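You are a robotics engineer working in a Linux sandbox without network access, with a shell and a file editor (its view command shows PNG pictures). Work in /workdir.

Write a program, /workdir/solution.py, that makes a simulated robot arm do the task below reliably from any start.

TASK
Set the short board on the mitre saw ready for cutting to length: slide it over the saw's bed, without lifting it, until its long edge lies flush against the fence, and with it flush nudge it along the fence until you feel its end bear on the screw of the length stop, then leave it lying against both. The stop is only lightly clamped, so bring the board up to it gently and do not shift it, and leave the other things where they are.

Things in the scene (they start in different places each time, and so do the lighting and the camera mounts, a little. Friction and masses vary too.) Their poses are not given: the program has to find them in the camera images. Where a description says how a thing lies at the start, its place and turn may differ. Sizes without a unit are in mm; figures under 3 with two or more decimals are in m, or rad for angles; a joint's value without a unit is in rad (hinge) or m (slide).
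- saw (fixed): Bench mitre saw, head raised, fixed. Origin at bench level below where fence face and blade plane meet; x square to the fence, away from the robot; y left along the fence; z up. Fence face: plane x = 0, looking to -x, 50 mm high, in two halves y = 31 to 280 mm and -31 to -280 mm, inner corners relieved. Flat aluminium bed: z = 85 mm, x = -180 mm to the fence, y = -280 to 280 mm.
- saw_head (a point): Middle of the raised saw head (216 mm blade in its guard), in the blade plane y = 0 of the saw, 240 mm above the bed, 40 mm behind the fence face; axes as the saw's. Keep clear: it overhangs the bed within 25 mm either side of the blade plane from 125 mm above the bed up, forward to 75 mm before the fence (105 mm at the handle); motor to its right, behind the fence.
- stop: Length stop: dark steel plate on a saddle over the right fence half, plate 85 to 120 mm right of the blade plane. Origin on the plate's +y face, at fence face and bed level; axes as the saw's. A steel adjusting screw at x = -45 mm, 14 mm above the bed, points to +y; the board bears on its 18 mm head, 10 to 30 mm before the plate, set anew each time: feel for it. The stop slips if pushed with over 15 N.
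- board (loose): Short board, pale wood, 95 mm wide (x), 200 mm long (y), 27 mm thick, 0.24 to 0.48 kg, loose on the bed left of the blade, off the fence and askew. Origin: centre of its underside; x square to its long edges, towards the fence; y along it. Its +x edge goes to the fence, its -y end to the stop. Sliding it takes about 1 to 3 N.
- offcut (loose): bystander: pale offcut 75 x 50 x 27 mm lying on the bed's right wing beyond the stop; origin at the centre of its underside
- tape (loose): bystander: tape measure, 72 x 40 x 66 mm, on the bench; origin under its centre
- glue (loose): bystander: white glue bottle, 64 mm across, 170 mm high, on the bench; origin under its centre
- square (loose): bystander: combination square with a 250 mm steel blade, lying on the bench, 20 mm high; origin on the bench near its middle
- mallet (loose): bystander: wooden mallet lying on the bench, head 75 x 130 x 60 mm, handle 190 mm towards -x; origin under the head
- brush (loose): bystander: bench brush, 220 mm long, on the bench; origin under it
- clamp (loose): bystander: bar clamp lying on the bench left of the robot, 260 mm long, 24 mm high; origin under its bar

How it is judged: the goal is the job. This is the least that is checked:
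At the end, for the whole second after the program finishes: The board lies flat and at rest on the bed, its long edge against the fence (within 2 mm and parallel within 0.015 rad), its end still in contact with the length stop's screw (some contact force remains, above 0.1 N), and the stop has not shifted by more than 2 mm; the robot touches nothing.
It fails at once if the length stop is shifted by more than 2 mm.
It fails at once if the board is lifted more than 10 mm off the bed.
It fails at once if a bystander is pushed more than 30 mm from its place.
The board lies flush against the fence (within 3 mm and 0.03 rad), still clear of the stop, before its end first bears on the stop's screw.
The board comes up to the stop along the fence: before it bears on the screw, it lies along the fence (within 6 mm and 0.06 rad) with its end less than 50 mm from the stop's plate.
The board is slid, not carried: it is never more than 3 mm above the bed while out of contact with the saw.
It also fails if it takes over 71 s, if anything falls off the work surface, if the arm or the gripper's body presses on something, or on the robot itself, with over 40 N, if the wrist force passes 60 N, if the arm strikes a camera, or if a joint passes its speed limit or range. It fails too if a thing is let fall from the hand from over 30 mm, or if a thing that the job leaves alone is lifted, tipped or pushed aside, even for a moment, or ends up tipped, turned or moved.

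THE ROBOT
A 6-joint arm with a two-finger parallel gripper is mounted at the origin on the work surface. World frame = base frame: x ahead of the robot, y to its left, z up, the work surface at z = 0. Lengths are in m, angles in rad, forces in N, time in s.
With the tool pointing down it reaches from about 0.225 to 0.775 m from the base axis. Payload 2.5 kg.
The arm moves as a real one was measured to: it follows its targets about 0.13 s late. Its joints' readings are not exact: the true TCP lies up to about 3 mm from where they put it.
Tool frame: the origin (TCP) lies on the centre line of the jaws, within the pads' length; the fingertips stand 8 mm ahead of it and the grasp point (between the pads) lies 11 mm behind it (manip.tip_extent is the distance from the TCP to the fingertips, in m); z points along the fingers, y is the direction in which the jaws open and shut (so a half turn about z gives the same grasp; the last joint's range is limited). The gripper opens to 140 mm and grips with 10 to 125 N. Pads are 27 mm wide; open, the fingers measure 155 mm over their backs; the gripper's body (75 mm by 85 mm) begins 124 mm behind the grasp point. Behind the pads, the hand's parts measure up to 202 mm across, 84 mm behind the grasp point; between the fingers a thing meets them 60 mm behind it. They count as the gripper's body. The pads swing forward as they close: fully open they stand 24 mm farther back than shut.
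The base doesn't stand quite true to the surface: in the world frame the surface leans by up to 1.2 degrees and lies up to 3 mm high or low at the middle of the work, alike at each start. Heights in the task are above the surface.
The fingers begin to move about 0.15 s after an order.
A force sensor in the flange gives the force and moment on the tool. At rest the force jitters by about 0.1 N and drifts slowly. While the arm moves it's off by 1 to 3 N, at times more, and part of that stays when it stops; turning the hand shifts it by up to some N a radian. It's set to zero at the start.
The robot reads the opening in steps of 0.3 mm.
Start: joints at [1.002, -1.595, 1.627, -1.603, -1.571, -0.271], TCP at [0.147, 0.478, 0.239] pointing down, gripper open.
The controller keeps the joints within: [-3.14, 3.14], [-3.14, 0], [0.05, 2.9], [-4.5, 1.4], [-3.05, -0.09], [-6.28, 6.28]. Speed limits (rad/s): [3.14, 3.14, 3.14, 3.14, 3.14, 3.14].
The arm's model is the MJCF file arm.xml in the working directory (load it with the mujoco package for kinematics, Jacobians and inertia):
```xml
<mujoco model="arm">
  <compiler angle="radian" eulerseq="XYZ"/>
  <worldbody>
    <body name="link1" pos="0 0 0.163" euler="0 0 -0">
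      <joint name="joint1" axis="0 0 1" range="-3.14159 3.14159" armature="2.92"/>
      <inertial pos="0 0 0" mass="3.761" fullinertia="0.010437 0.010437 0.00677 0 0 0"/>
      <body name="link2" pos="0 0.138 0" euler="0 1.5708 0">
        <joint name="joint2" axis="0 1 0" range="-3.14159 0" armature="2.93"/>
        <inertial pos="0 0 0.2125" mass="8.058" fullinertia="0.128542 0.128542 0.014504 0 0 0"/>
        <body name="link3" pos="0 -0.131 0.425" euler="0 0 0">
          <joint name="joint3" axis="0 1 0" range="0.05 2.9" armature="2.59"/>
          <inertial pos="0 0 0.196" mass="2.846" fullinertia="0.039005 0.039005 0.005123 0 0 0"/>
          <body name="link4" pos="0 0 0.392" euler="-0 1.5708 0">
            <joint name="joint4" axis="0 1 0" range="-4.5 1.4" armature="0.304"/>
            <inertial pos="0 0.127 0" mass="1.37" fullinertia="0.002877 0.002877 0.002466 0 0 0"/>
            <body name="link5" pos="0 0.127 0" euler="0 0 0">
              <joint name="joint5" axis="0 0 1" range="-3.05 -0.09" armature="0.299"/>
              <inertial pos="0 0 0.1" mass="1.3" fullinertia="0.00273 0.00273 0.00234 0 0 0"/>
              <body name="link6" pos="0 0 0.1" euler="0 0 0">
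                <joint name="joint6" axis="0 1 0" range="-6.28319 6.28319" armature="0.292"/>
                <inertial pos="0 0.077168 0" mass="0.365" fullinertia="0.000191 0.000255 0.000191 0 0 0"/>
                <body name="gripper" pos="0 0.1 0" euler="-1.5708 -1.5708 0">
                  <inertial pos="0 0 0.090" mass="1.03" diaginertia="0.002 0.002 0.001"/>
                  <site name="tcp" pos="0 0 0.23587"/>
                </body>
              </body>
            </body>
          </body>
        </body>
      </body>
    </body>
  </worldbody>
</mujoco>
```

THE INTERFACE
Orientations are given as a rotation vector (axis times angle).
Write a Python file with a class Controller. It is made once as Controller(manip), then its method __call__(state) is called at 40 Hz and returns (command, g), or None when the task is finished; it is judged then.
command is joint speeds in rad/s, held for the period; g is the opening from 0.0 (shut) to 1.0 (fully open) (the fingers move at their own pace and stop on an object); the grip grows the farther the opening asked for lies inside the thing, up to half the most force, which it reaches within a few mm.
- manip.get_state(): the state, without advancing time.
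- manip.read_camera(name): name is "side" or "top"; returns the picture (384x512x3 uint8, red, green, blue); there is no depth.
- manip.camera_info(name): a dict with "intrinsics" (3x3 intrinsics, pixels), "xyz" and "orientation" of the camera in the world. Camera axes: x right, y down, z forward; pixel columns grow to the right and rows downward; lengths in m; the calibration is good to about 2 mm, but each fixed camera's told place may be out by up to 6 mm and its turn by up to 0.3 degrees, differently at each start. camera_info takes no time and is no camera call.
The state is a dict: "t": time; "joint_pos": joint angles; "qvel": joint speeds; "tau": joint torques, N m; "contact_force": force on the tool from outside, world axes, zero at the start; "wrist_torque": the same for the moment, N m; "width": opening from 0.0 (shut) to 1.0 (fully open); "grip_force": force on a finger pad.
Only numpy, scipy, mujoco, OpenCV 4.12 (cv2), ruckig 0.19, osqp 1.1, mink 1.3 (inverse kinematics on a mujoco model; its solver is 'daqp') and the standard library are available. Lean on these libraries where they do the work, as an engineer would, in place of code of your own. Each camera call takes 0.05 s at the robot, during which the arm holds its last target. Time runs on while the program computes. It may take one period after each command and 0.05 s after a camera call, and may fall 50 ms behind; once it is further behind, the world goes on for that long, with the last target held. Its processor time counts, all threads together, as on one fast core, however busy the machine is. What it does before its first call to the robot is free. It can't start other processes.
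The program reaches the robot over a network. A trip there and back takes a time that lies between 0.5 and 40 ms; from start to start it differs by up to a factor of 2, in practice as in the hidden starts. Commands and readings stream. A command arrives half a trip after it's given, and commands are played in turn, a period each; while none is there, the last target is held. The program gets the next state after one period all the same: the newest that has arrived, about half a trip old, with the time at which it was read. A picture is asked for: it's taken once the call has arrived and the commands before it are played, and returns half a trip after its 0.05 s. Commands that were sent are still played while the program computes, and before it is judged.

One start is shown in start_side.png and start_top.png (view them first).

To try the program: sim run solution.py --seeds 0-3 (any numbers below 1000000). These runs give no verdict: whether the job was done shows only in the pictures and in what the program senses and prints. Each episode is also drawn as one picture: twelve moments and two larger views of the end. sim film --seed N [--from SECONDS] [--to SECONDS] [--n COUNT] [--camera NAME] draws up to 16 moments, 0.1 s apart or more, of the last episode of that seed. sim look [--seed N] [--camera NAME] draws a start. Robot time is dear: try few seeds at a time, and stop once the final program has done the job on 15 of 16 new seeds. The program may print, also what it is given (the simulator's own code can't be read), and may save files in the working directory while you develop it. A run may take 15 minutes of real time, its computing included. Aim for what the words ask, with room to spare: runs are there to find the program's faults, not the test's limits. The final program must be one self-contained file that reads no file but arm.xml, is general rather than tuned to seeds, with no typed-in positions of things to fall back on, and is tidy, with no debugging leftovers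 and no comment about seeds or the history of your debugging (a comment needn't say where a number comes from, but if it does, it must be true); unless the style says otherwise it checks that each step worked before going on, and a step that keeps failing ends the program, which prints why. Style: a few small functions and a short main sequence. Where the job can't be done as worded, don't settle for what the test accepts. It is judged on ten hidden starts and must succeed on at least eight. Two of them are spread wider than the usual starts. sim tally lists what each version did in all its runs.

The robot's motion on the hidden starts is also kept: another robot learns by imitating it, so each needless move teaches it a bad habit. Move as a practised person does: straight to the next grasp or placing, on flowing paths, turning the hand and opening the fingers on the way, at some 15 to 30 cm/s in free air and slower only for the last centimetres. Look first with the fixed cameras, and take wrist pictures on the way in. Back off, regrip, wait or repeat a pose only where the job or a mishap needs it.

View /workdir/start_side.png

View /workdir/start_top.png

```bash
cd /workdir; ls -la; sim --help; cat arm.xml | head -5; nproc; python -V
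```

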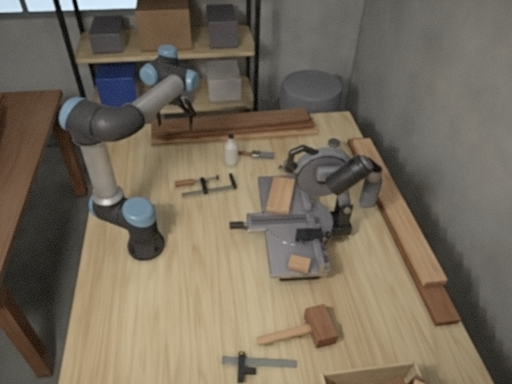

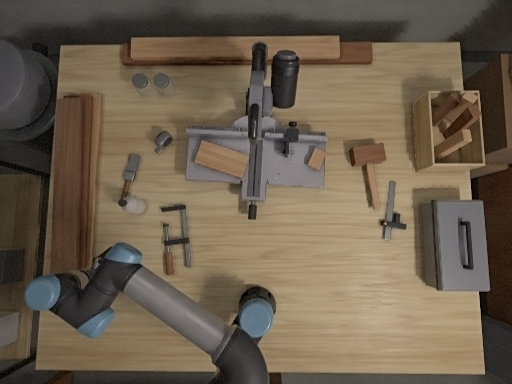

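```text
total 536
drwxr-xr-x  3 agent agent   4096 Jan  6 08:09 .
drwxr-xr-x 23 root  root    4096 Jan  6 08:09 ..
-rw-r--r--  1 agent agent   1910 Jan  1  1970 arm.xml
drwxr-xr-x  2 agent agent   4096 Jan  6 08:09 pics
-rw-r--r--  1 agent agent 264494 Jan  1  1970 start_side.png
-rw-r--r--  1 agent agent 263404 Jan  1  1970 start_top.png
usage: sim [-h] {run,look,film,tally} ...

positional arguments:
  {run,look,film,tally}

options:
  -h, --help            show this help message and exit
<mujoco model="arm">
  <compiler angle="radian" eulerseq="XYZ"/>
  <worldbody>
    <body name="link1" pos="0 0 0.163" euler="0 0 -0">
      <joint name="joint1" axis="0 0 1" range="-3.14159 3.14159" armature="2.92"/>
4
Python 3.13.15
```

```bash
cd /workdir; sim run --help; sim look --help; sim film --help; ls pics; python -c "
import cv2
a=cv2.imread('start_top.png');b=cv2.imread('start_side.png');print(a.shape)
cv2.imwrite('/tmp/zt.png',cv2.resize(a[70:230,170:350],None,fx=6,fy=6,interpolation=cv2.INTER_CUBIC))
cv2.imwrite('/tmp/zs.png',cv2.resize(b[130:290,215:395],None,fx=6,fy=6,interpolation=cv2.INTER_CUBIC))"
```

View /tmp/zt.png

View /tmp/zs.png

```text
usage: sim run [-h] [--seeds SEEDS] [--film] program

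positional arguments:
  program

options:
  -h, --help     show this help message and exit
  --seeds SEEDS
  --film
usage: sim look [-h] [--seed SEED] [--camera CAMERA]

options:
  -h, --help       show this help message and exit
  --seed SEED
  --camera CAMERA
usage: sim film [-h] [--seed SEED] [--from START] [--to STOP] [--n N]
                [--camera CAMERA]

options:
  -h, --help       show this help message and exit
  --seed SEED
  --from START
  --to STOP
  --n N
  --camera CAMERA
(384, 512, 3)
```

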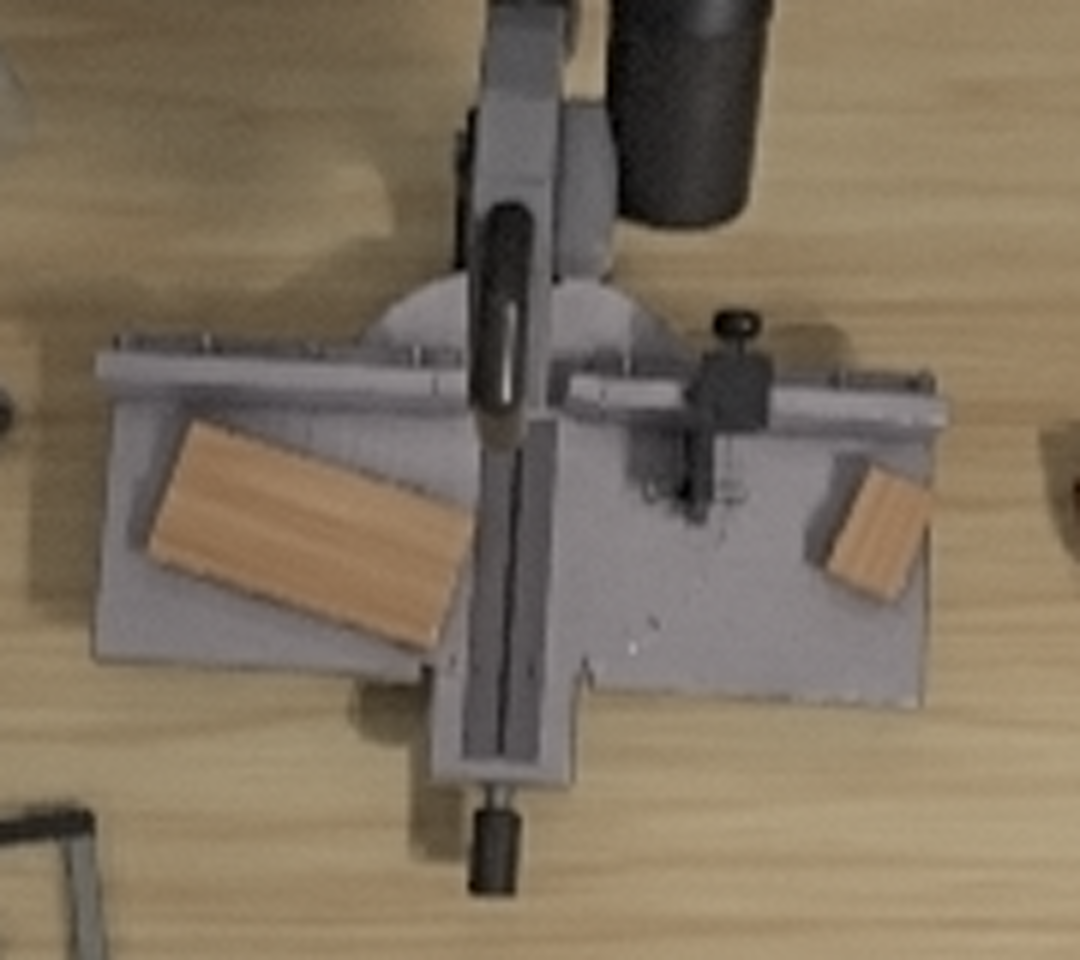

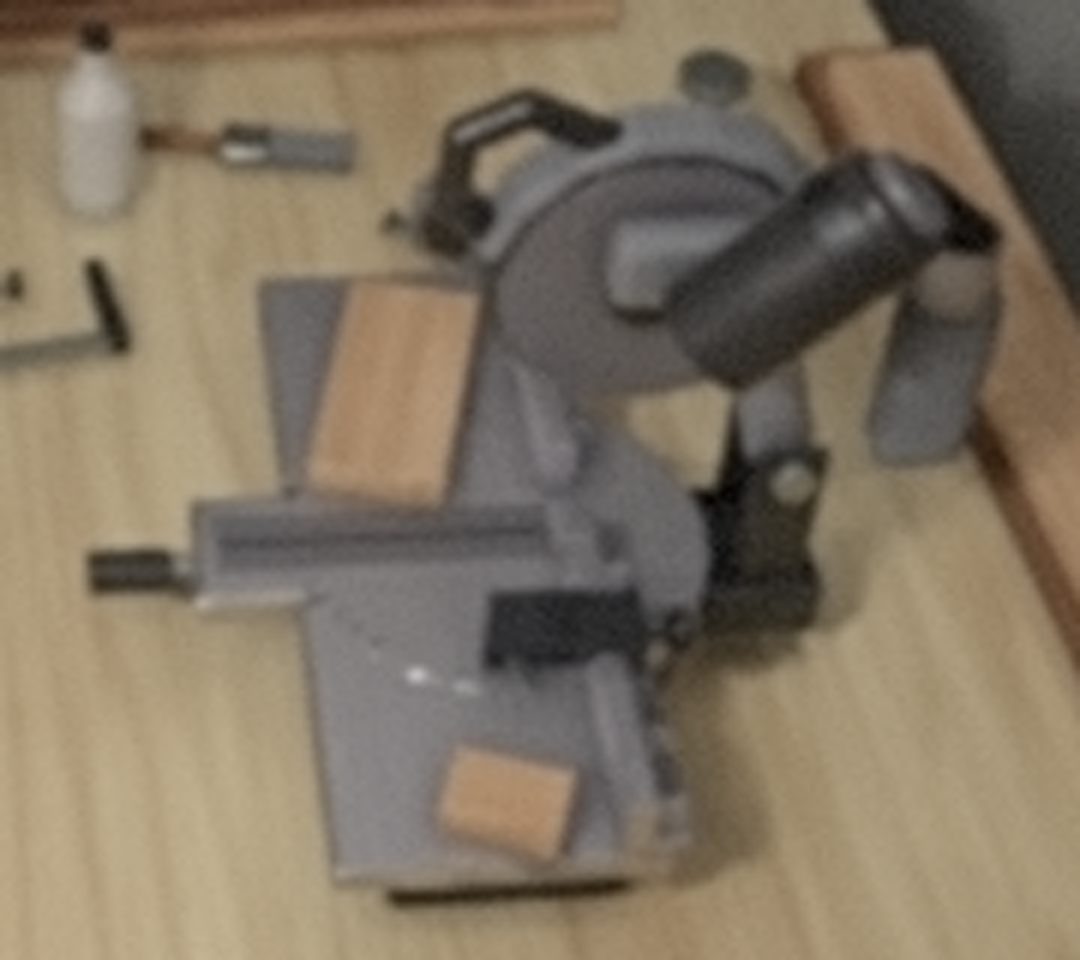

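```bash
cd /workdir; mkdir -p data; cat > grab.py <<'E'
import pickle, time, numpy as np
class Controller:
    def __init__(s, manip):
        s.m=manip
    def __call__(s, st):
        d={}
        for n in ('top','side'):
            d[n]=[s.m.read_camera(n) for _ in range(2)]
            d[n+'_info']=s.m.camera_info(n)
        d['st']=st
        print(st, d['top_info'], d['side_info'], s.m.tip_extent, [a for a in dir(s.m) if not a.startswith('_')])
        pickle.dump(d,open('data/g_%d.pkl'%(time.time()*1000),'wb'))
        return None
E
time sim run grab.py --seeds 0-11 | cut -c1-1500 | head -60; ls data pics; sim look --seed 1
```

```text
seed 0: ran (1.5 s)
  peaks (forces smoothed over 0.04 s; joint_speed as a share of its limit): {'wrist_N': 0.02, 'joint_speed': 0.0}
  printed:
    {'t': 0.0, 'joint_pos': array([ 1.0017  , -1.5945  ,  1.6272  , -1.6035  , -1.5708  , -0.271308]), 'qvel': array([ 1.17468320e-03, -7.00449975e-04, -2.89809143e-03, -1.42717753e-03,
           -2.55202001e-03, -4.73323273e-05]), 'tau': array([ 4.32278041e-01, -2.34830549e+01, -2.36622534e+01, -2.61475689e+00,
            1.66592290e-02,  3.66595960e-03]), 'contact_force': array([0., 0., 0.]), 'wrist_torque': array([-3.10852018e-05, -4.37378720e-04,  2.64574936e-04]), 'grip_force': 0.0, 'width': 1.0009285714285714} {'intrinsics': array([[322.58276143,   0.        , 255.41865611],
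           [  0.        , 322.58276143, 194.0960155 ],
           [  0.        ,   0.        ,   1.        ]]), 'xyz': array([ 0.26142091, -0.02313687,  1.32780656]), 'orientation': array([-2.12694615,  2.14378321, -0.162656  ])} {'intrinsics': array([[438.88843822,   0.        , 253.62378474],
           [  0.        , 438.88843822, 198.55951263],
           [  0.        ,   0.        ,   1.        ]]), 'xyz': array([ 0.21486404, -1.21162938,  1.37567994]), 'orientation': array([-2.3324489 ,  0.18835456, -0.10549547])} 0.008 ['IKError', 'camera_info', 'get_state', 'read_camera', 'tip_extent']
seed 1: ran (1.5 s)
  peaks (forces smoothed over 0.04 s; joint_speed as a share of its limit): {'wrist_N': 0.02, 'joint_speed': 0.0}
  printed:
    {'t': 0.0, 'joint_pos': array([ 1.0017  , -1.5945  ,  1.6272  , -1.6035  , -1.5708  , -0.271296]), 'qvel': array([-0.00063539,  0.00057552, -0.00251203, -0.00044673,  0.00248484,
            0.00223656]), 'tau': array([ 4.34263929e-01, -2.34950635e+01, -2.36577210e+01, -2.61339690e+00,
            2.67788732e-02,  8.53084250e-03]), 'contact_force': array([0., 0., 0.]), 'wrist_torque': array([0.00506947, 0.00337945, 0.00191023]), 'grip_force': 0.0, 'width': 1.0009285714285714} {'intrinsics': array([[322.58276143,   0.        , 255.41865611],
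           [  0.        , 322.58276143, 194.0960155 ],
           [  0.        ,   0.        ,   1.        ]]), 'xyz': array([ 0.24360903, -0.01276023,  1.34870632]), 'orientation': array([-2.10600544,  2.15063845, -0.16647689])} {'intrinsics': array([[438.88843822,   0.        , 253.62378474],
           [  0.        , 438.88843822, 198.55951263],
           [  0.        ,   0.        ,   1.        ]]), 'xyz': array([ 0.21421962, -1.1974357 ,  1.39022361]), 'orientation': array([-2.33663461,  0.23241392, -0.0871502 ])} 0.008 ['IKError', 'camera_info', 'get_state', 'read_camera', 'tip_extent']
seed 2: ran (1.51 s)
  peaks (forces smoothed over 0.04 s; joint_speed as a share of its limit): {'wrist_N': 0.02, 'joint_speed': 0.0}
  printed:
    {'t': 0.0, 'joint_pos': array([ 1.0017  , -1.5945  ,  1.6272  , -1.6035  , -1.5708  , -0.271296]), 'qvel': array([-0.0009618 , -0.00105872,  0.00138766,  0.00060661,  0.00121653,
           -0.001972  ]), 'tau': array([ 4.32310939e-01, -2.35031359e+01, -2.36626113e+01, -2.61493945e+00,
            1.74901876e-02, -6.59376903e-03]), 'contact_force': array([0., 0., 0.]), 'wrist_torque': array([-7.78220865e-05,  7.36482955e-04,  5.55376974e-04]), 'grip_force': 0.0, 'width': 1.0009285714285714} {'intrinsics': array([[322.58276143,   0.        , 255.41865611],
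           [  0.        , 322.58276143, 194.0960155 ],
           [  0.        ,   0.        ,   1.        ]]), 'xyz': array([0.25495865, 0.00414398, 1.35433987]), 'orientation': array([-2.16053549,  2.12707415, -0.19333346])} {'intrinsics': array([[438.88843822,   0.        , 253.62378474],
           [  0.        , 438.88843822, 198.55951263],
           [  0.        ,   0.        ,   1.        ]]), 'xyz': array([ 0.21017603, -1.19370753,  1.41195938]), 'orientation': array([-2.35455241,  0.20405307, -0.11618605])} 0.008 ['IKError', 'camera_info', 'get_state', 'read_camera', 'tip_extent']
seed 3: ran (1.5 s)
  peaks (forces smoothed over 0.04 s; joint_speed as a share of its limit): {'wrist_N': 0.02, 'joint_speed': 0.0}
  printed:
    {'t': 0.0, 'joint_pos': array([ 1.0017  , -1.5945  ,  1.6272  , -1.6035  , -1.5708  , -0.271296]), 'qvel': array([-1.39286245e-03,  1.42192224e-03,  9.60318639e-06,  1.12765154e-03,
           -8.86583680e-04, -1.35731697e-03]), 'tau': array([ 4.24646219e-01, -2.35166983e+01, -2.36646744e+01, -2.60466538e+00,
            2.18116251e-02, -1.31041322e-03]), 'contact_force': array([0., 0., 0.]), 'wrist_torque': array([-0.00399091,  0.00062509,  0.00304237]), 'grip_force': 0.0, 'width': 1.0009285714285714} {'intrinsics': array([[322.58276143,   0.        , 255.41865611],
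           [  0.        , 322.58276143, 194.0960155 ],
           [  0.        ,   0.        ,   1.        ]]), 'xyz': array([ 0.26797486, -0.01266293,  1.35528316]), 'orientation': array([-2.16795134,  2.12001814, -0.12367669])} {'intrinsics': array([[438.88843822,   0.        , 253.62378474],
           [  0.        , 438.88843822, 198.55951263],
           [  0.        ,   0.        ,   1.        ]]), 'xyz': array([ 0.19440089, -1.18778118,  1.37629997]), 'orientation': array([-2.34112826,  0.200516  , -0.11328069])} 0.008 ['IKError', 'camera_info', 'get_state', 'read_camera', 'tip_extent']
seed 4: ran (1.5 s)
  peaks (forces smoothed over 0.04 s; joint_speed as a share of its limit): {'wrist_N': 0.02, 'joint_speed': 0.0}
  printed:
    {'t': 0.0, 'joint_pos': array([ 1.0017  , -1.5945  ,  1.6272  , -1.6035  , -1.5708  , -0.271296]), 'qvel': array([-0.0004203 ,  0.00073393, -0.00102136, -0.00150617, -0.0015776 ,
            0.0005753 ]), 'tau': array([ 4.30713863e-01, -2.35102413e+01, -2.36647155e+01, -2.61130784e+00,
            9.30030932e-03, -5.00846037e-03]), 'contact_force': array([0., 0., 0.]), 'wrist_torque': array([ 0.00070796, -0.00132411,  0.0061962 ]), 'grip_force': 0.0, 'width': 1.0009285714285714} {'intrinsics': array([[322.58276143,   0.        , 255.41865611],
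           [  0.        , 322.58276143, 194.0960155 ],
           [  0.        ,   0.        ,   1.        ]]), 'xyz': array([ 0.24461647, -0.02589428,  1.35198772]), 'orientation': array([-2.13232289,  2.11067969, -0.15531728])} {'intrinsics': array([[438.88843822,   0.        , 253.62378474],
           [  0.        , 438.88843822, 198.55951263],
           [  0.        ,   0.        ,   1.        ]]), 'xyz': array([ 0.229641  , -1.22471451,  1.40473868]), 'orientation': array([-2.34234794,  0.15564503, -0.08381837])} 0.008 ['IKError', 'camera_info', 'get_state', 'read_camera', 'tip_extent']
seed 5: ran (1.5 s)
  peaks (forces smoothed over 0.04 s; joint_speed as a share of its limit): {'wrist_N': 0.02, 'joint_speed': 0.0}
  printed:
    {'t': 0.0, 'joint_pos': array([ 1.0017  , -1.5945  ,  1.6272  , -1.6035  , -1.5708  , -0.271308]), 'qvel': array([ 5.77030070e-04,  2.87656793e-03, -1.55295645e-03, -2.67401082e-03,
            4.37222990e-04, -8.84873243e-05]), 'tau': array([ 4.31619695e-01, -2.35270255e+01, -2.36738880e+01, -2.60708696e+00,
            6.84241996e-03,  4.26635573e-03]), 'contact_force': array([0., 0., 0.]), 'wrist_torque': array([-0.00596317, -0.00209731, -0.00050874]), 'grip_force': 0.0, 'width': 1.0009285714285714} {'intrinsics': array([[322.58276143,   0.        , 255.41865611],
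           [  0.        , 322.58276143, 194.0960155 ],
           [  0.        ,   0.        ,   1.        ]]), 'xyz': array([ 2.53690751e-01, -8.34866111e-04,  1.34002507e+00]), 'orientation': array([-2.12790485,  2.16163588, -0.17533536])} {'intrinsics': array([[438.88843822,   0.        , 253.62378474],
           [  0.        , 438.88843822, 198.55951263],
           [  0.        ,   0.        ,   1.        ]]), 'xyz': array([ 0.1971674 , -1.20079624,  1.3953895 ]), 'orientation': array([-2.32676326,  0.23597148, -0.09269567])} 0.008 ['IKError', 'camera_info', 'get_state', 'read_camera', 'tip_extent']
data:
g_1799223014585.pkl
g_1799223014628.pkl
g_1799223014732.pkl
g_1799223014755.pkl
g_1799223020243.pkl
g_1799223020401.pkl
g_1799223020423.pkl
g_1799223020459.pkl
g_1799223025871.pkl
g_1799223025952.pkl
g_1799223026202.pkl
g_1799223026557.pkl

pics:
picture: /workdir/pics/look_1.png

real	0m19.462s
user	0m0.039s
sys	0m0.003s
```

```bash
cd /workdir; cat > /tmp/m.py <<'E'
import pickle,glob,cv2,numpy as np
D=[pickle.load(open(f,'rb')) for f in sorted(glob.glob('data/g_*.pkl'))]
T=[cv2.resize(d['top'][0][60:240,150:370,::-1],None,fx=2.2,fy=2.2,interpolation=cv2.INTER_CUBIC) for d in D]
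cv2.imwrite('/tmp/a.png',np.vstack([np.hstack(T[i:i+4]) for i in (0,4,8)]))
T=[cv2.resize(d['side'][0][120:300,190:410,::-1],None,fx=2.2,fy=2.2,interpolation=cv2.INTER_CUBIC) for d in D]
cv2.imwrite('/tmp/b.png',np.vstack([np.hstack(T[i:i+4]) for i in (0,4,8)]))
E
python /tmp/m.py; ls . pics
```

View /tmp/a.png

View /tmp/b.png

View /workdir/pics/look_1.png

```text
.:
arm.xml
data
grab.py
pics
start_side.png
start_top.png

pics:
look_1.png
```

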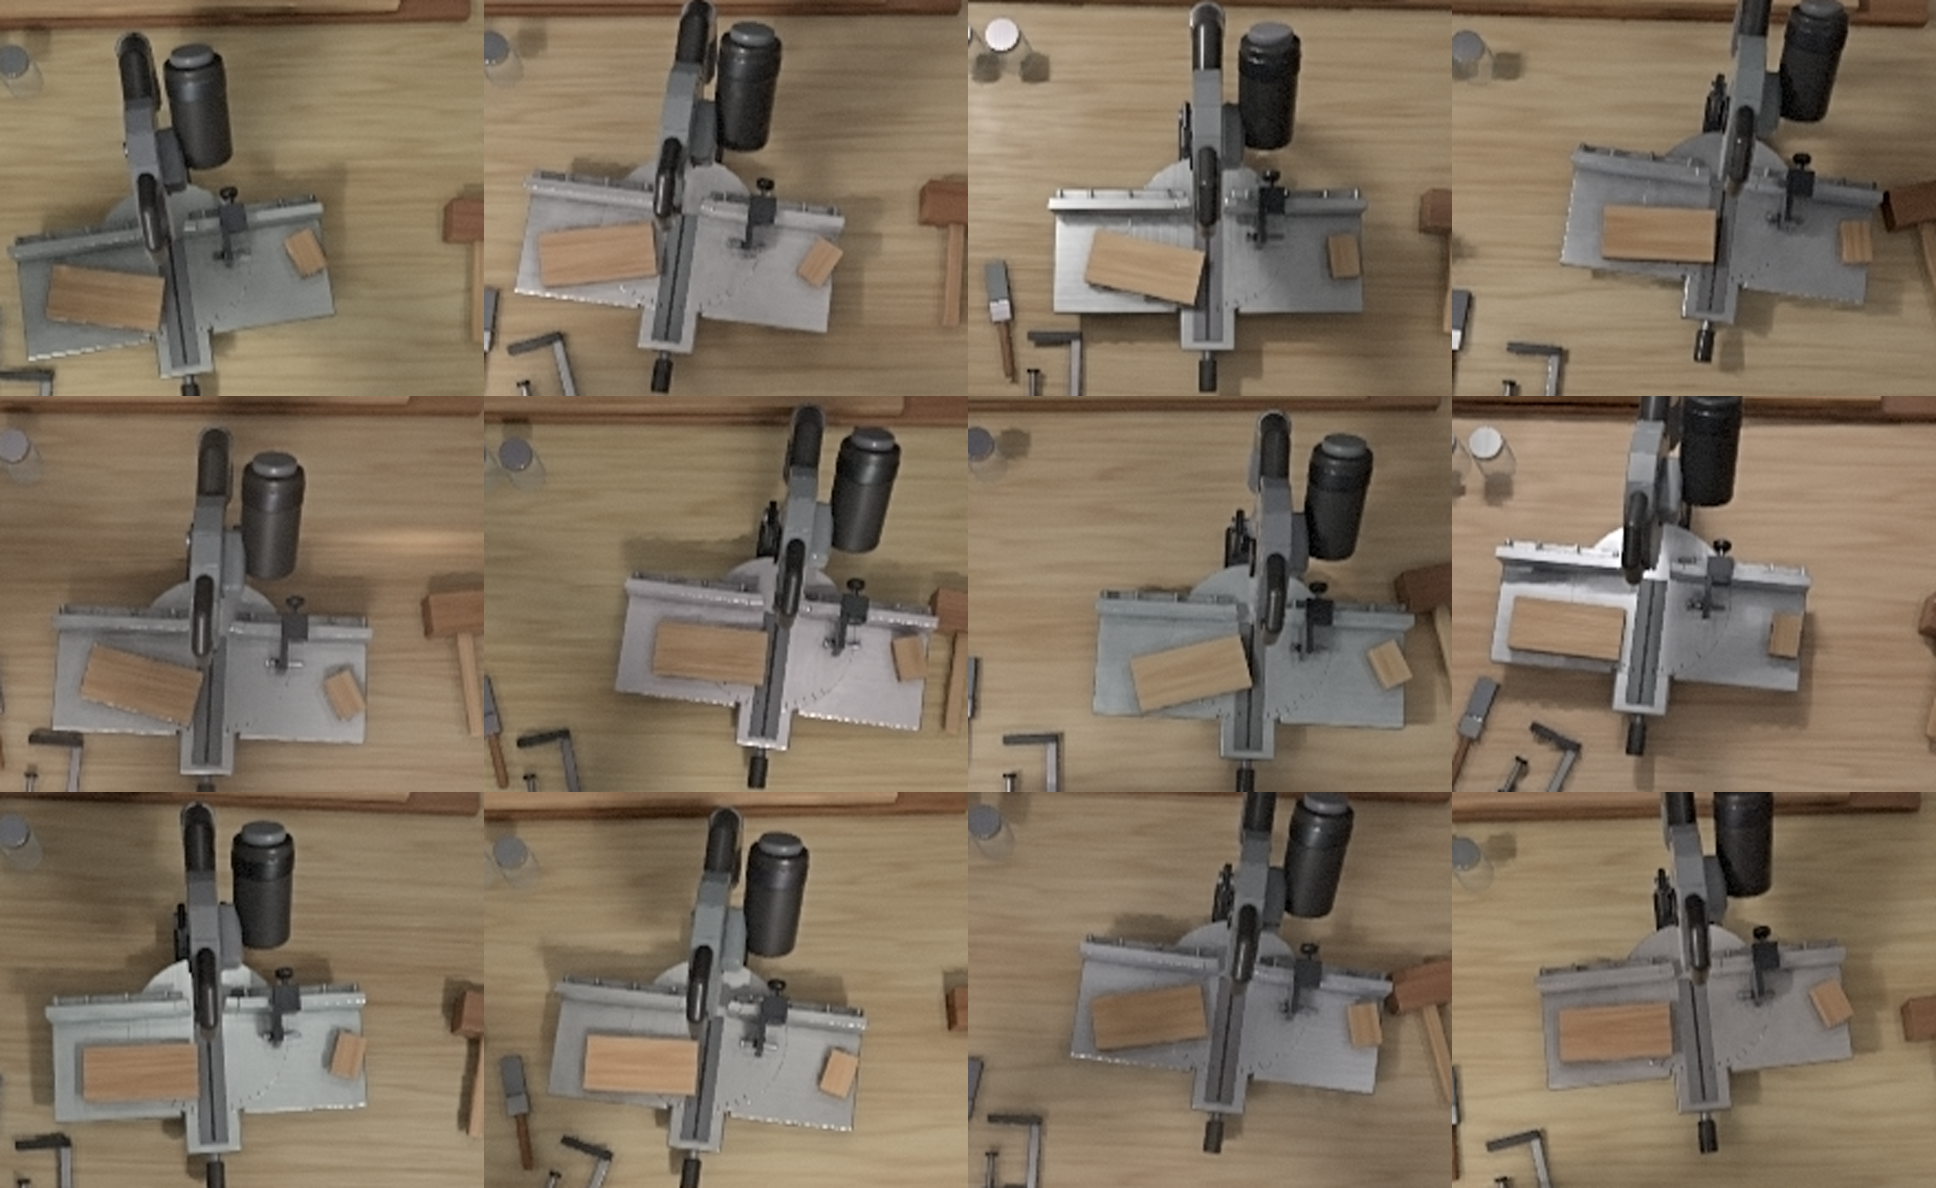

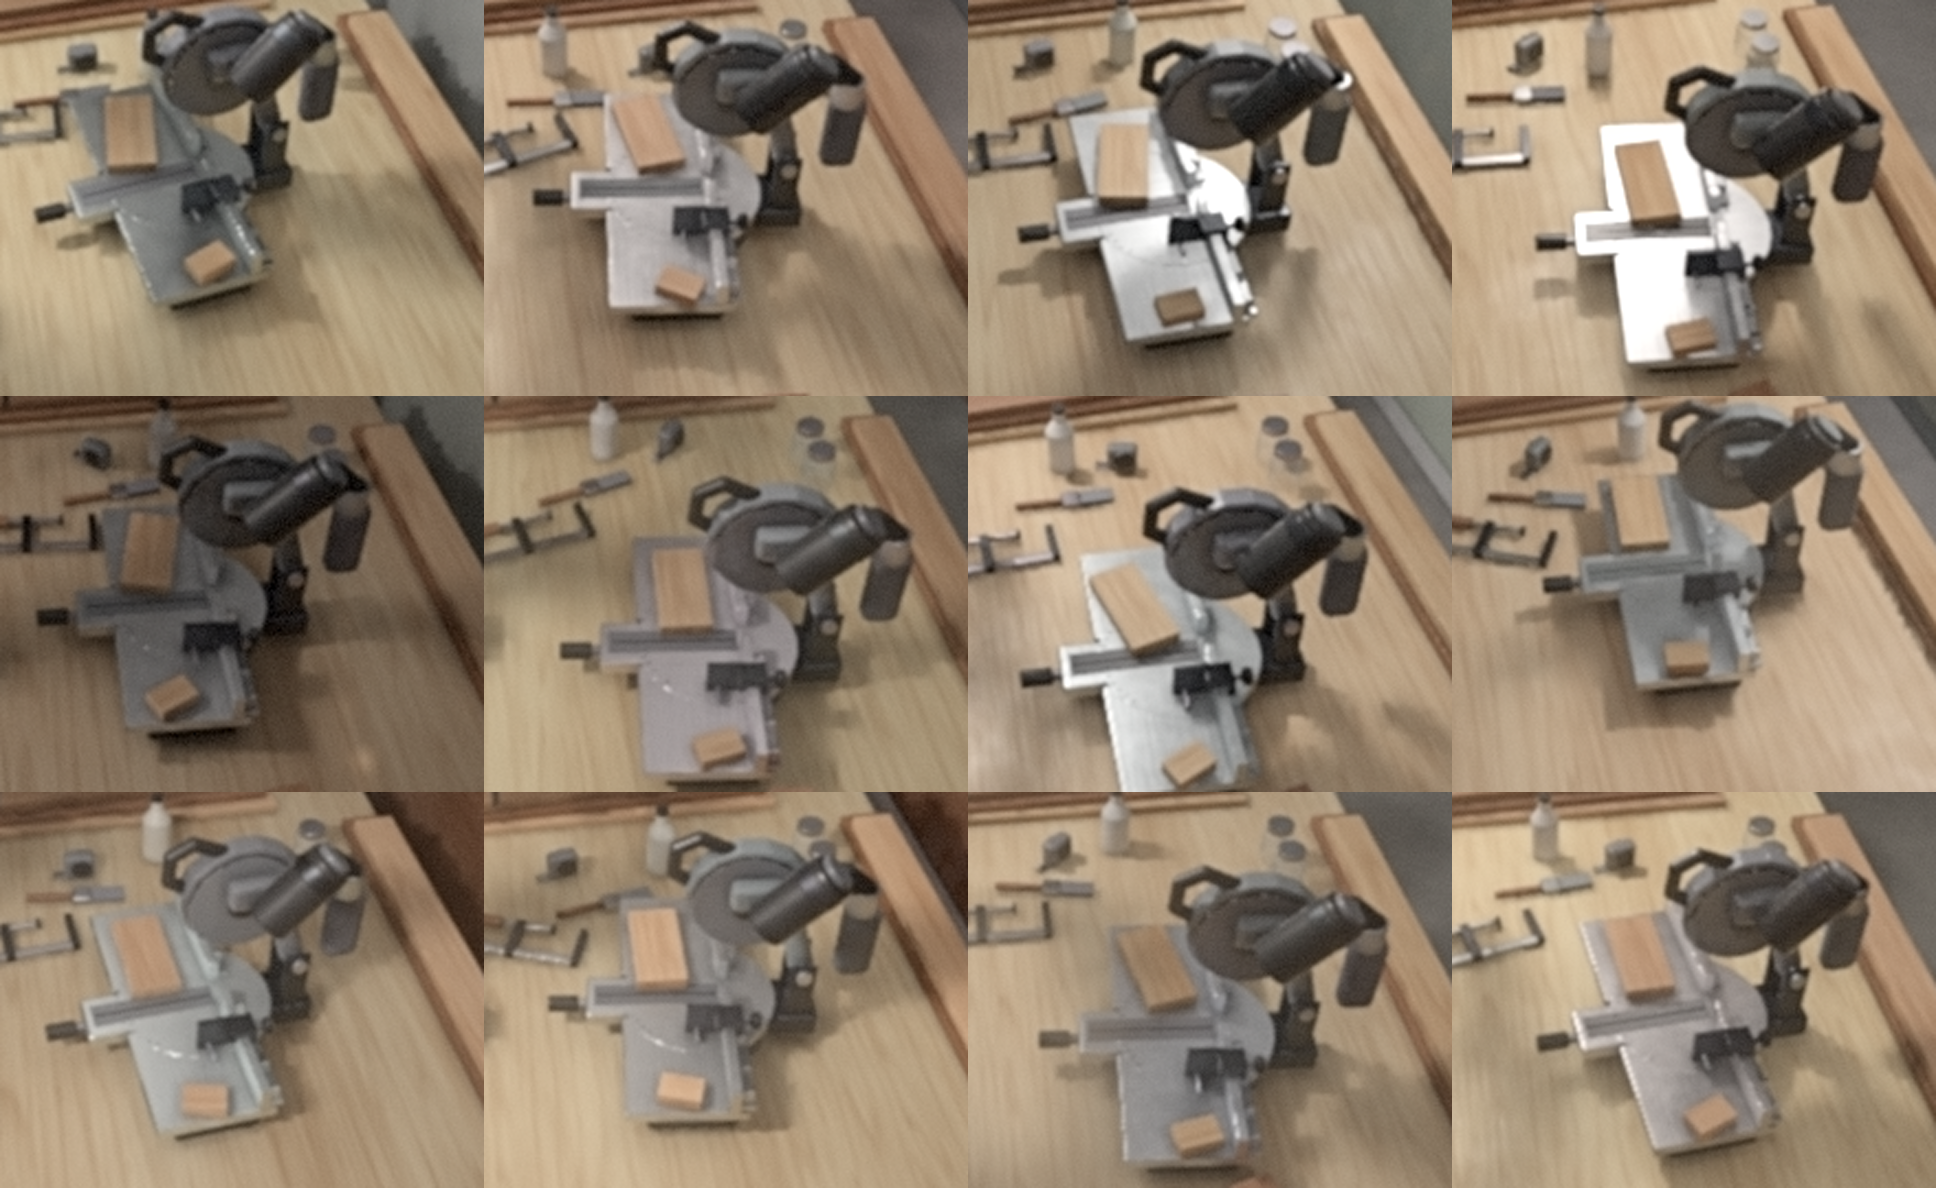

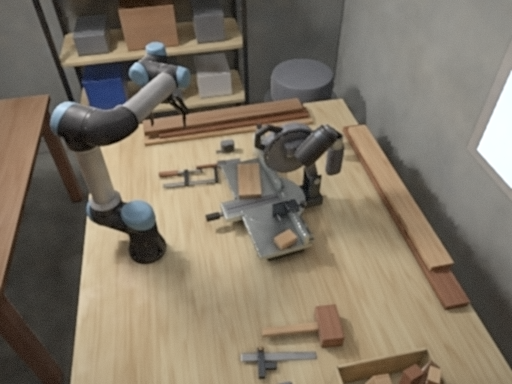

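```bash
cd /workdir; cat > /tmp/r.py <<'E'
import pickle,glob,cv2,numpy as np
from scipy.spatial.transform import Rotation as Rot
D=[pickle.load(open(f,'rb')) for f in sorted(glob.glob('data/g_*.pkl'))]
def proj(info,P):
    R=Rot.from_rotvec(info['orientation']).as_matrix()
    c=(P-info['xyz'])@R; u=c@info['intrinsics'].T
    return (u[...,:2]/u[...,2:]).astype(np.float32)
X,Y=np.meshgrid(np.arange(.85,.25,-.002),np.arange(.42,-.42,-.002),indexing='ij')
T=[]
for d in D:
    uv=proj(d['top_info'],np.stack([X,Y,0*X+.085],-1))
    im=cv2.remap(d['top'][0].astype(np.float32),uv[...,0],uv[...,1],cv2.INTER_LINEAR)
    c=(im[...,0]-im[...,2])/(im.sum(-1)+10)
    T.append(np.clip((c+.05)*800,0,255).astype(np.uint8))
    print(np.percentile(c,[2,10,20,50,90,99]).round(3))
cv2.imwrite('/tmp/a.png',np.vstack([np.hstack(T[i:i+4]) for i in (0,4,8)]))
E
python /tmp/r.py
```

View /tmp/a.png

```text
[-0.011  0.002  0.011  0.111  0.134  0.162]
[-0.005  0.008  0.014  0.113  0.133  0.171]
[-0.004  0.     0.009  0.109  0.134  0.168]
[-0.009 -0.003  0.011  0.108  0.13   0.195]
[0.    0.006 0.016 0.112 0.141 0.176]
[-0.001  0.009  0.016  0.118  0.137  0.174]
[-0.017 -0.01  -0.001  0.104  0.124  0.176]
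[-0.012 -0.007  0.006  0.11   0.131  0.154]
[-0.009 -0.004  0.005  0.106  0.137  0.16 ]
[-0.006  0.009  0.016  0.11   0.13   0.16 ]
[-0.01  -0.004  0.011  0.105  0.125  0.174]
[0.016 0.021 0.033 0.116 0.136 0.178]
```

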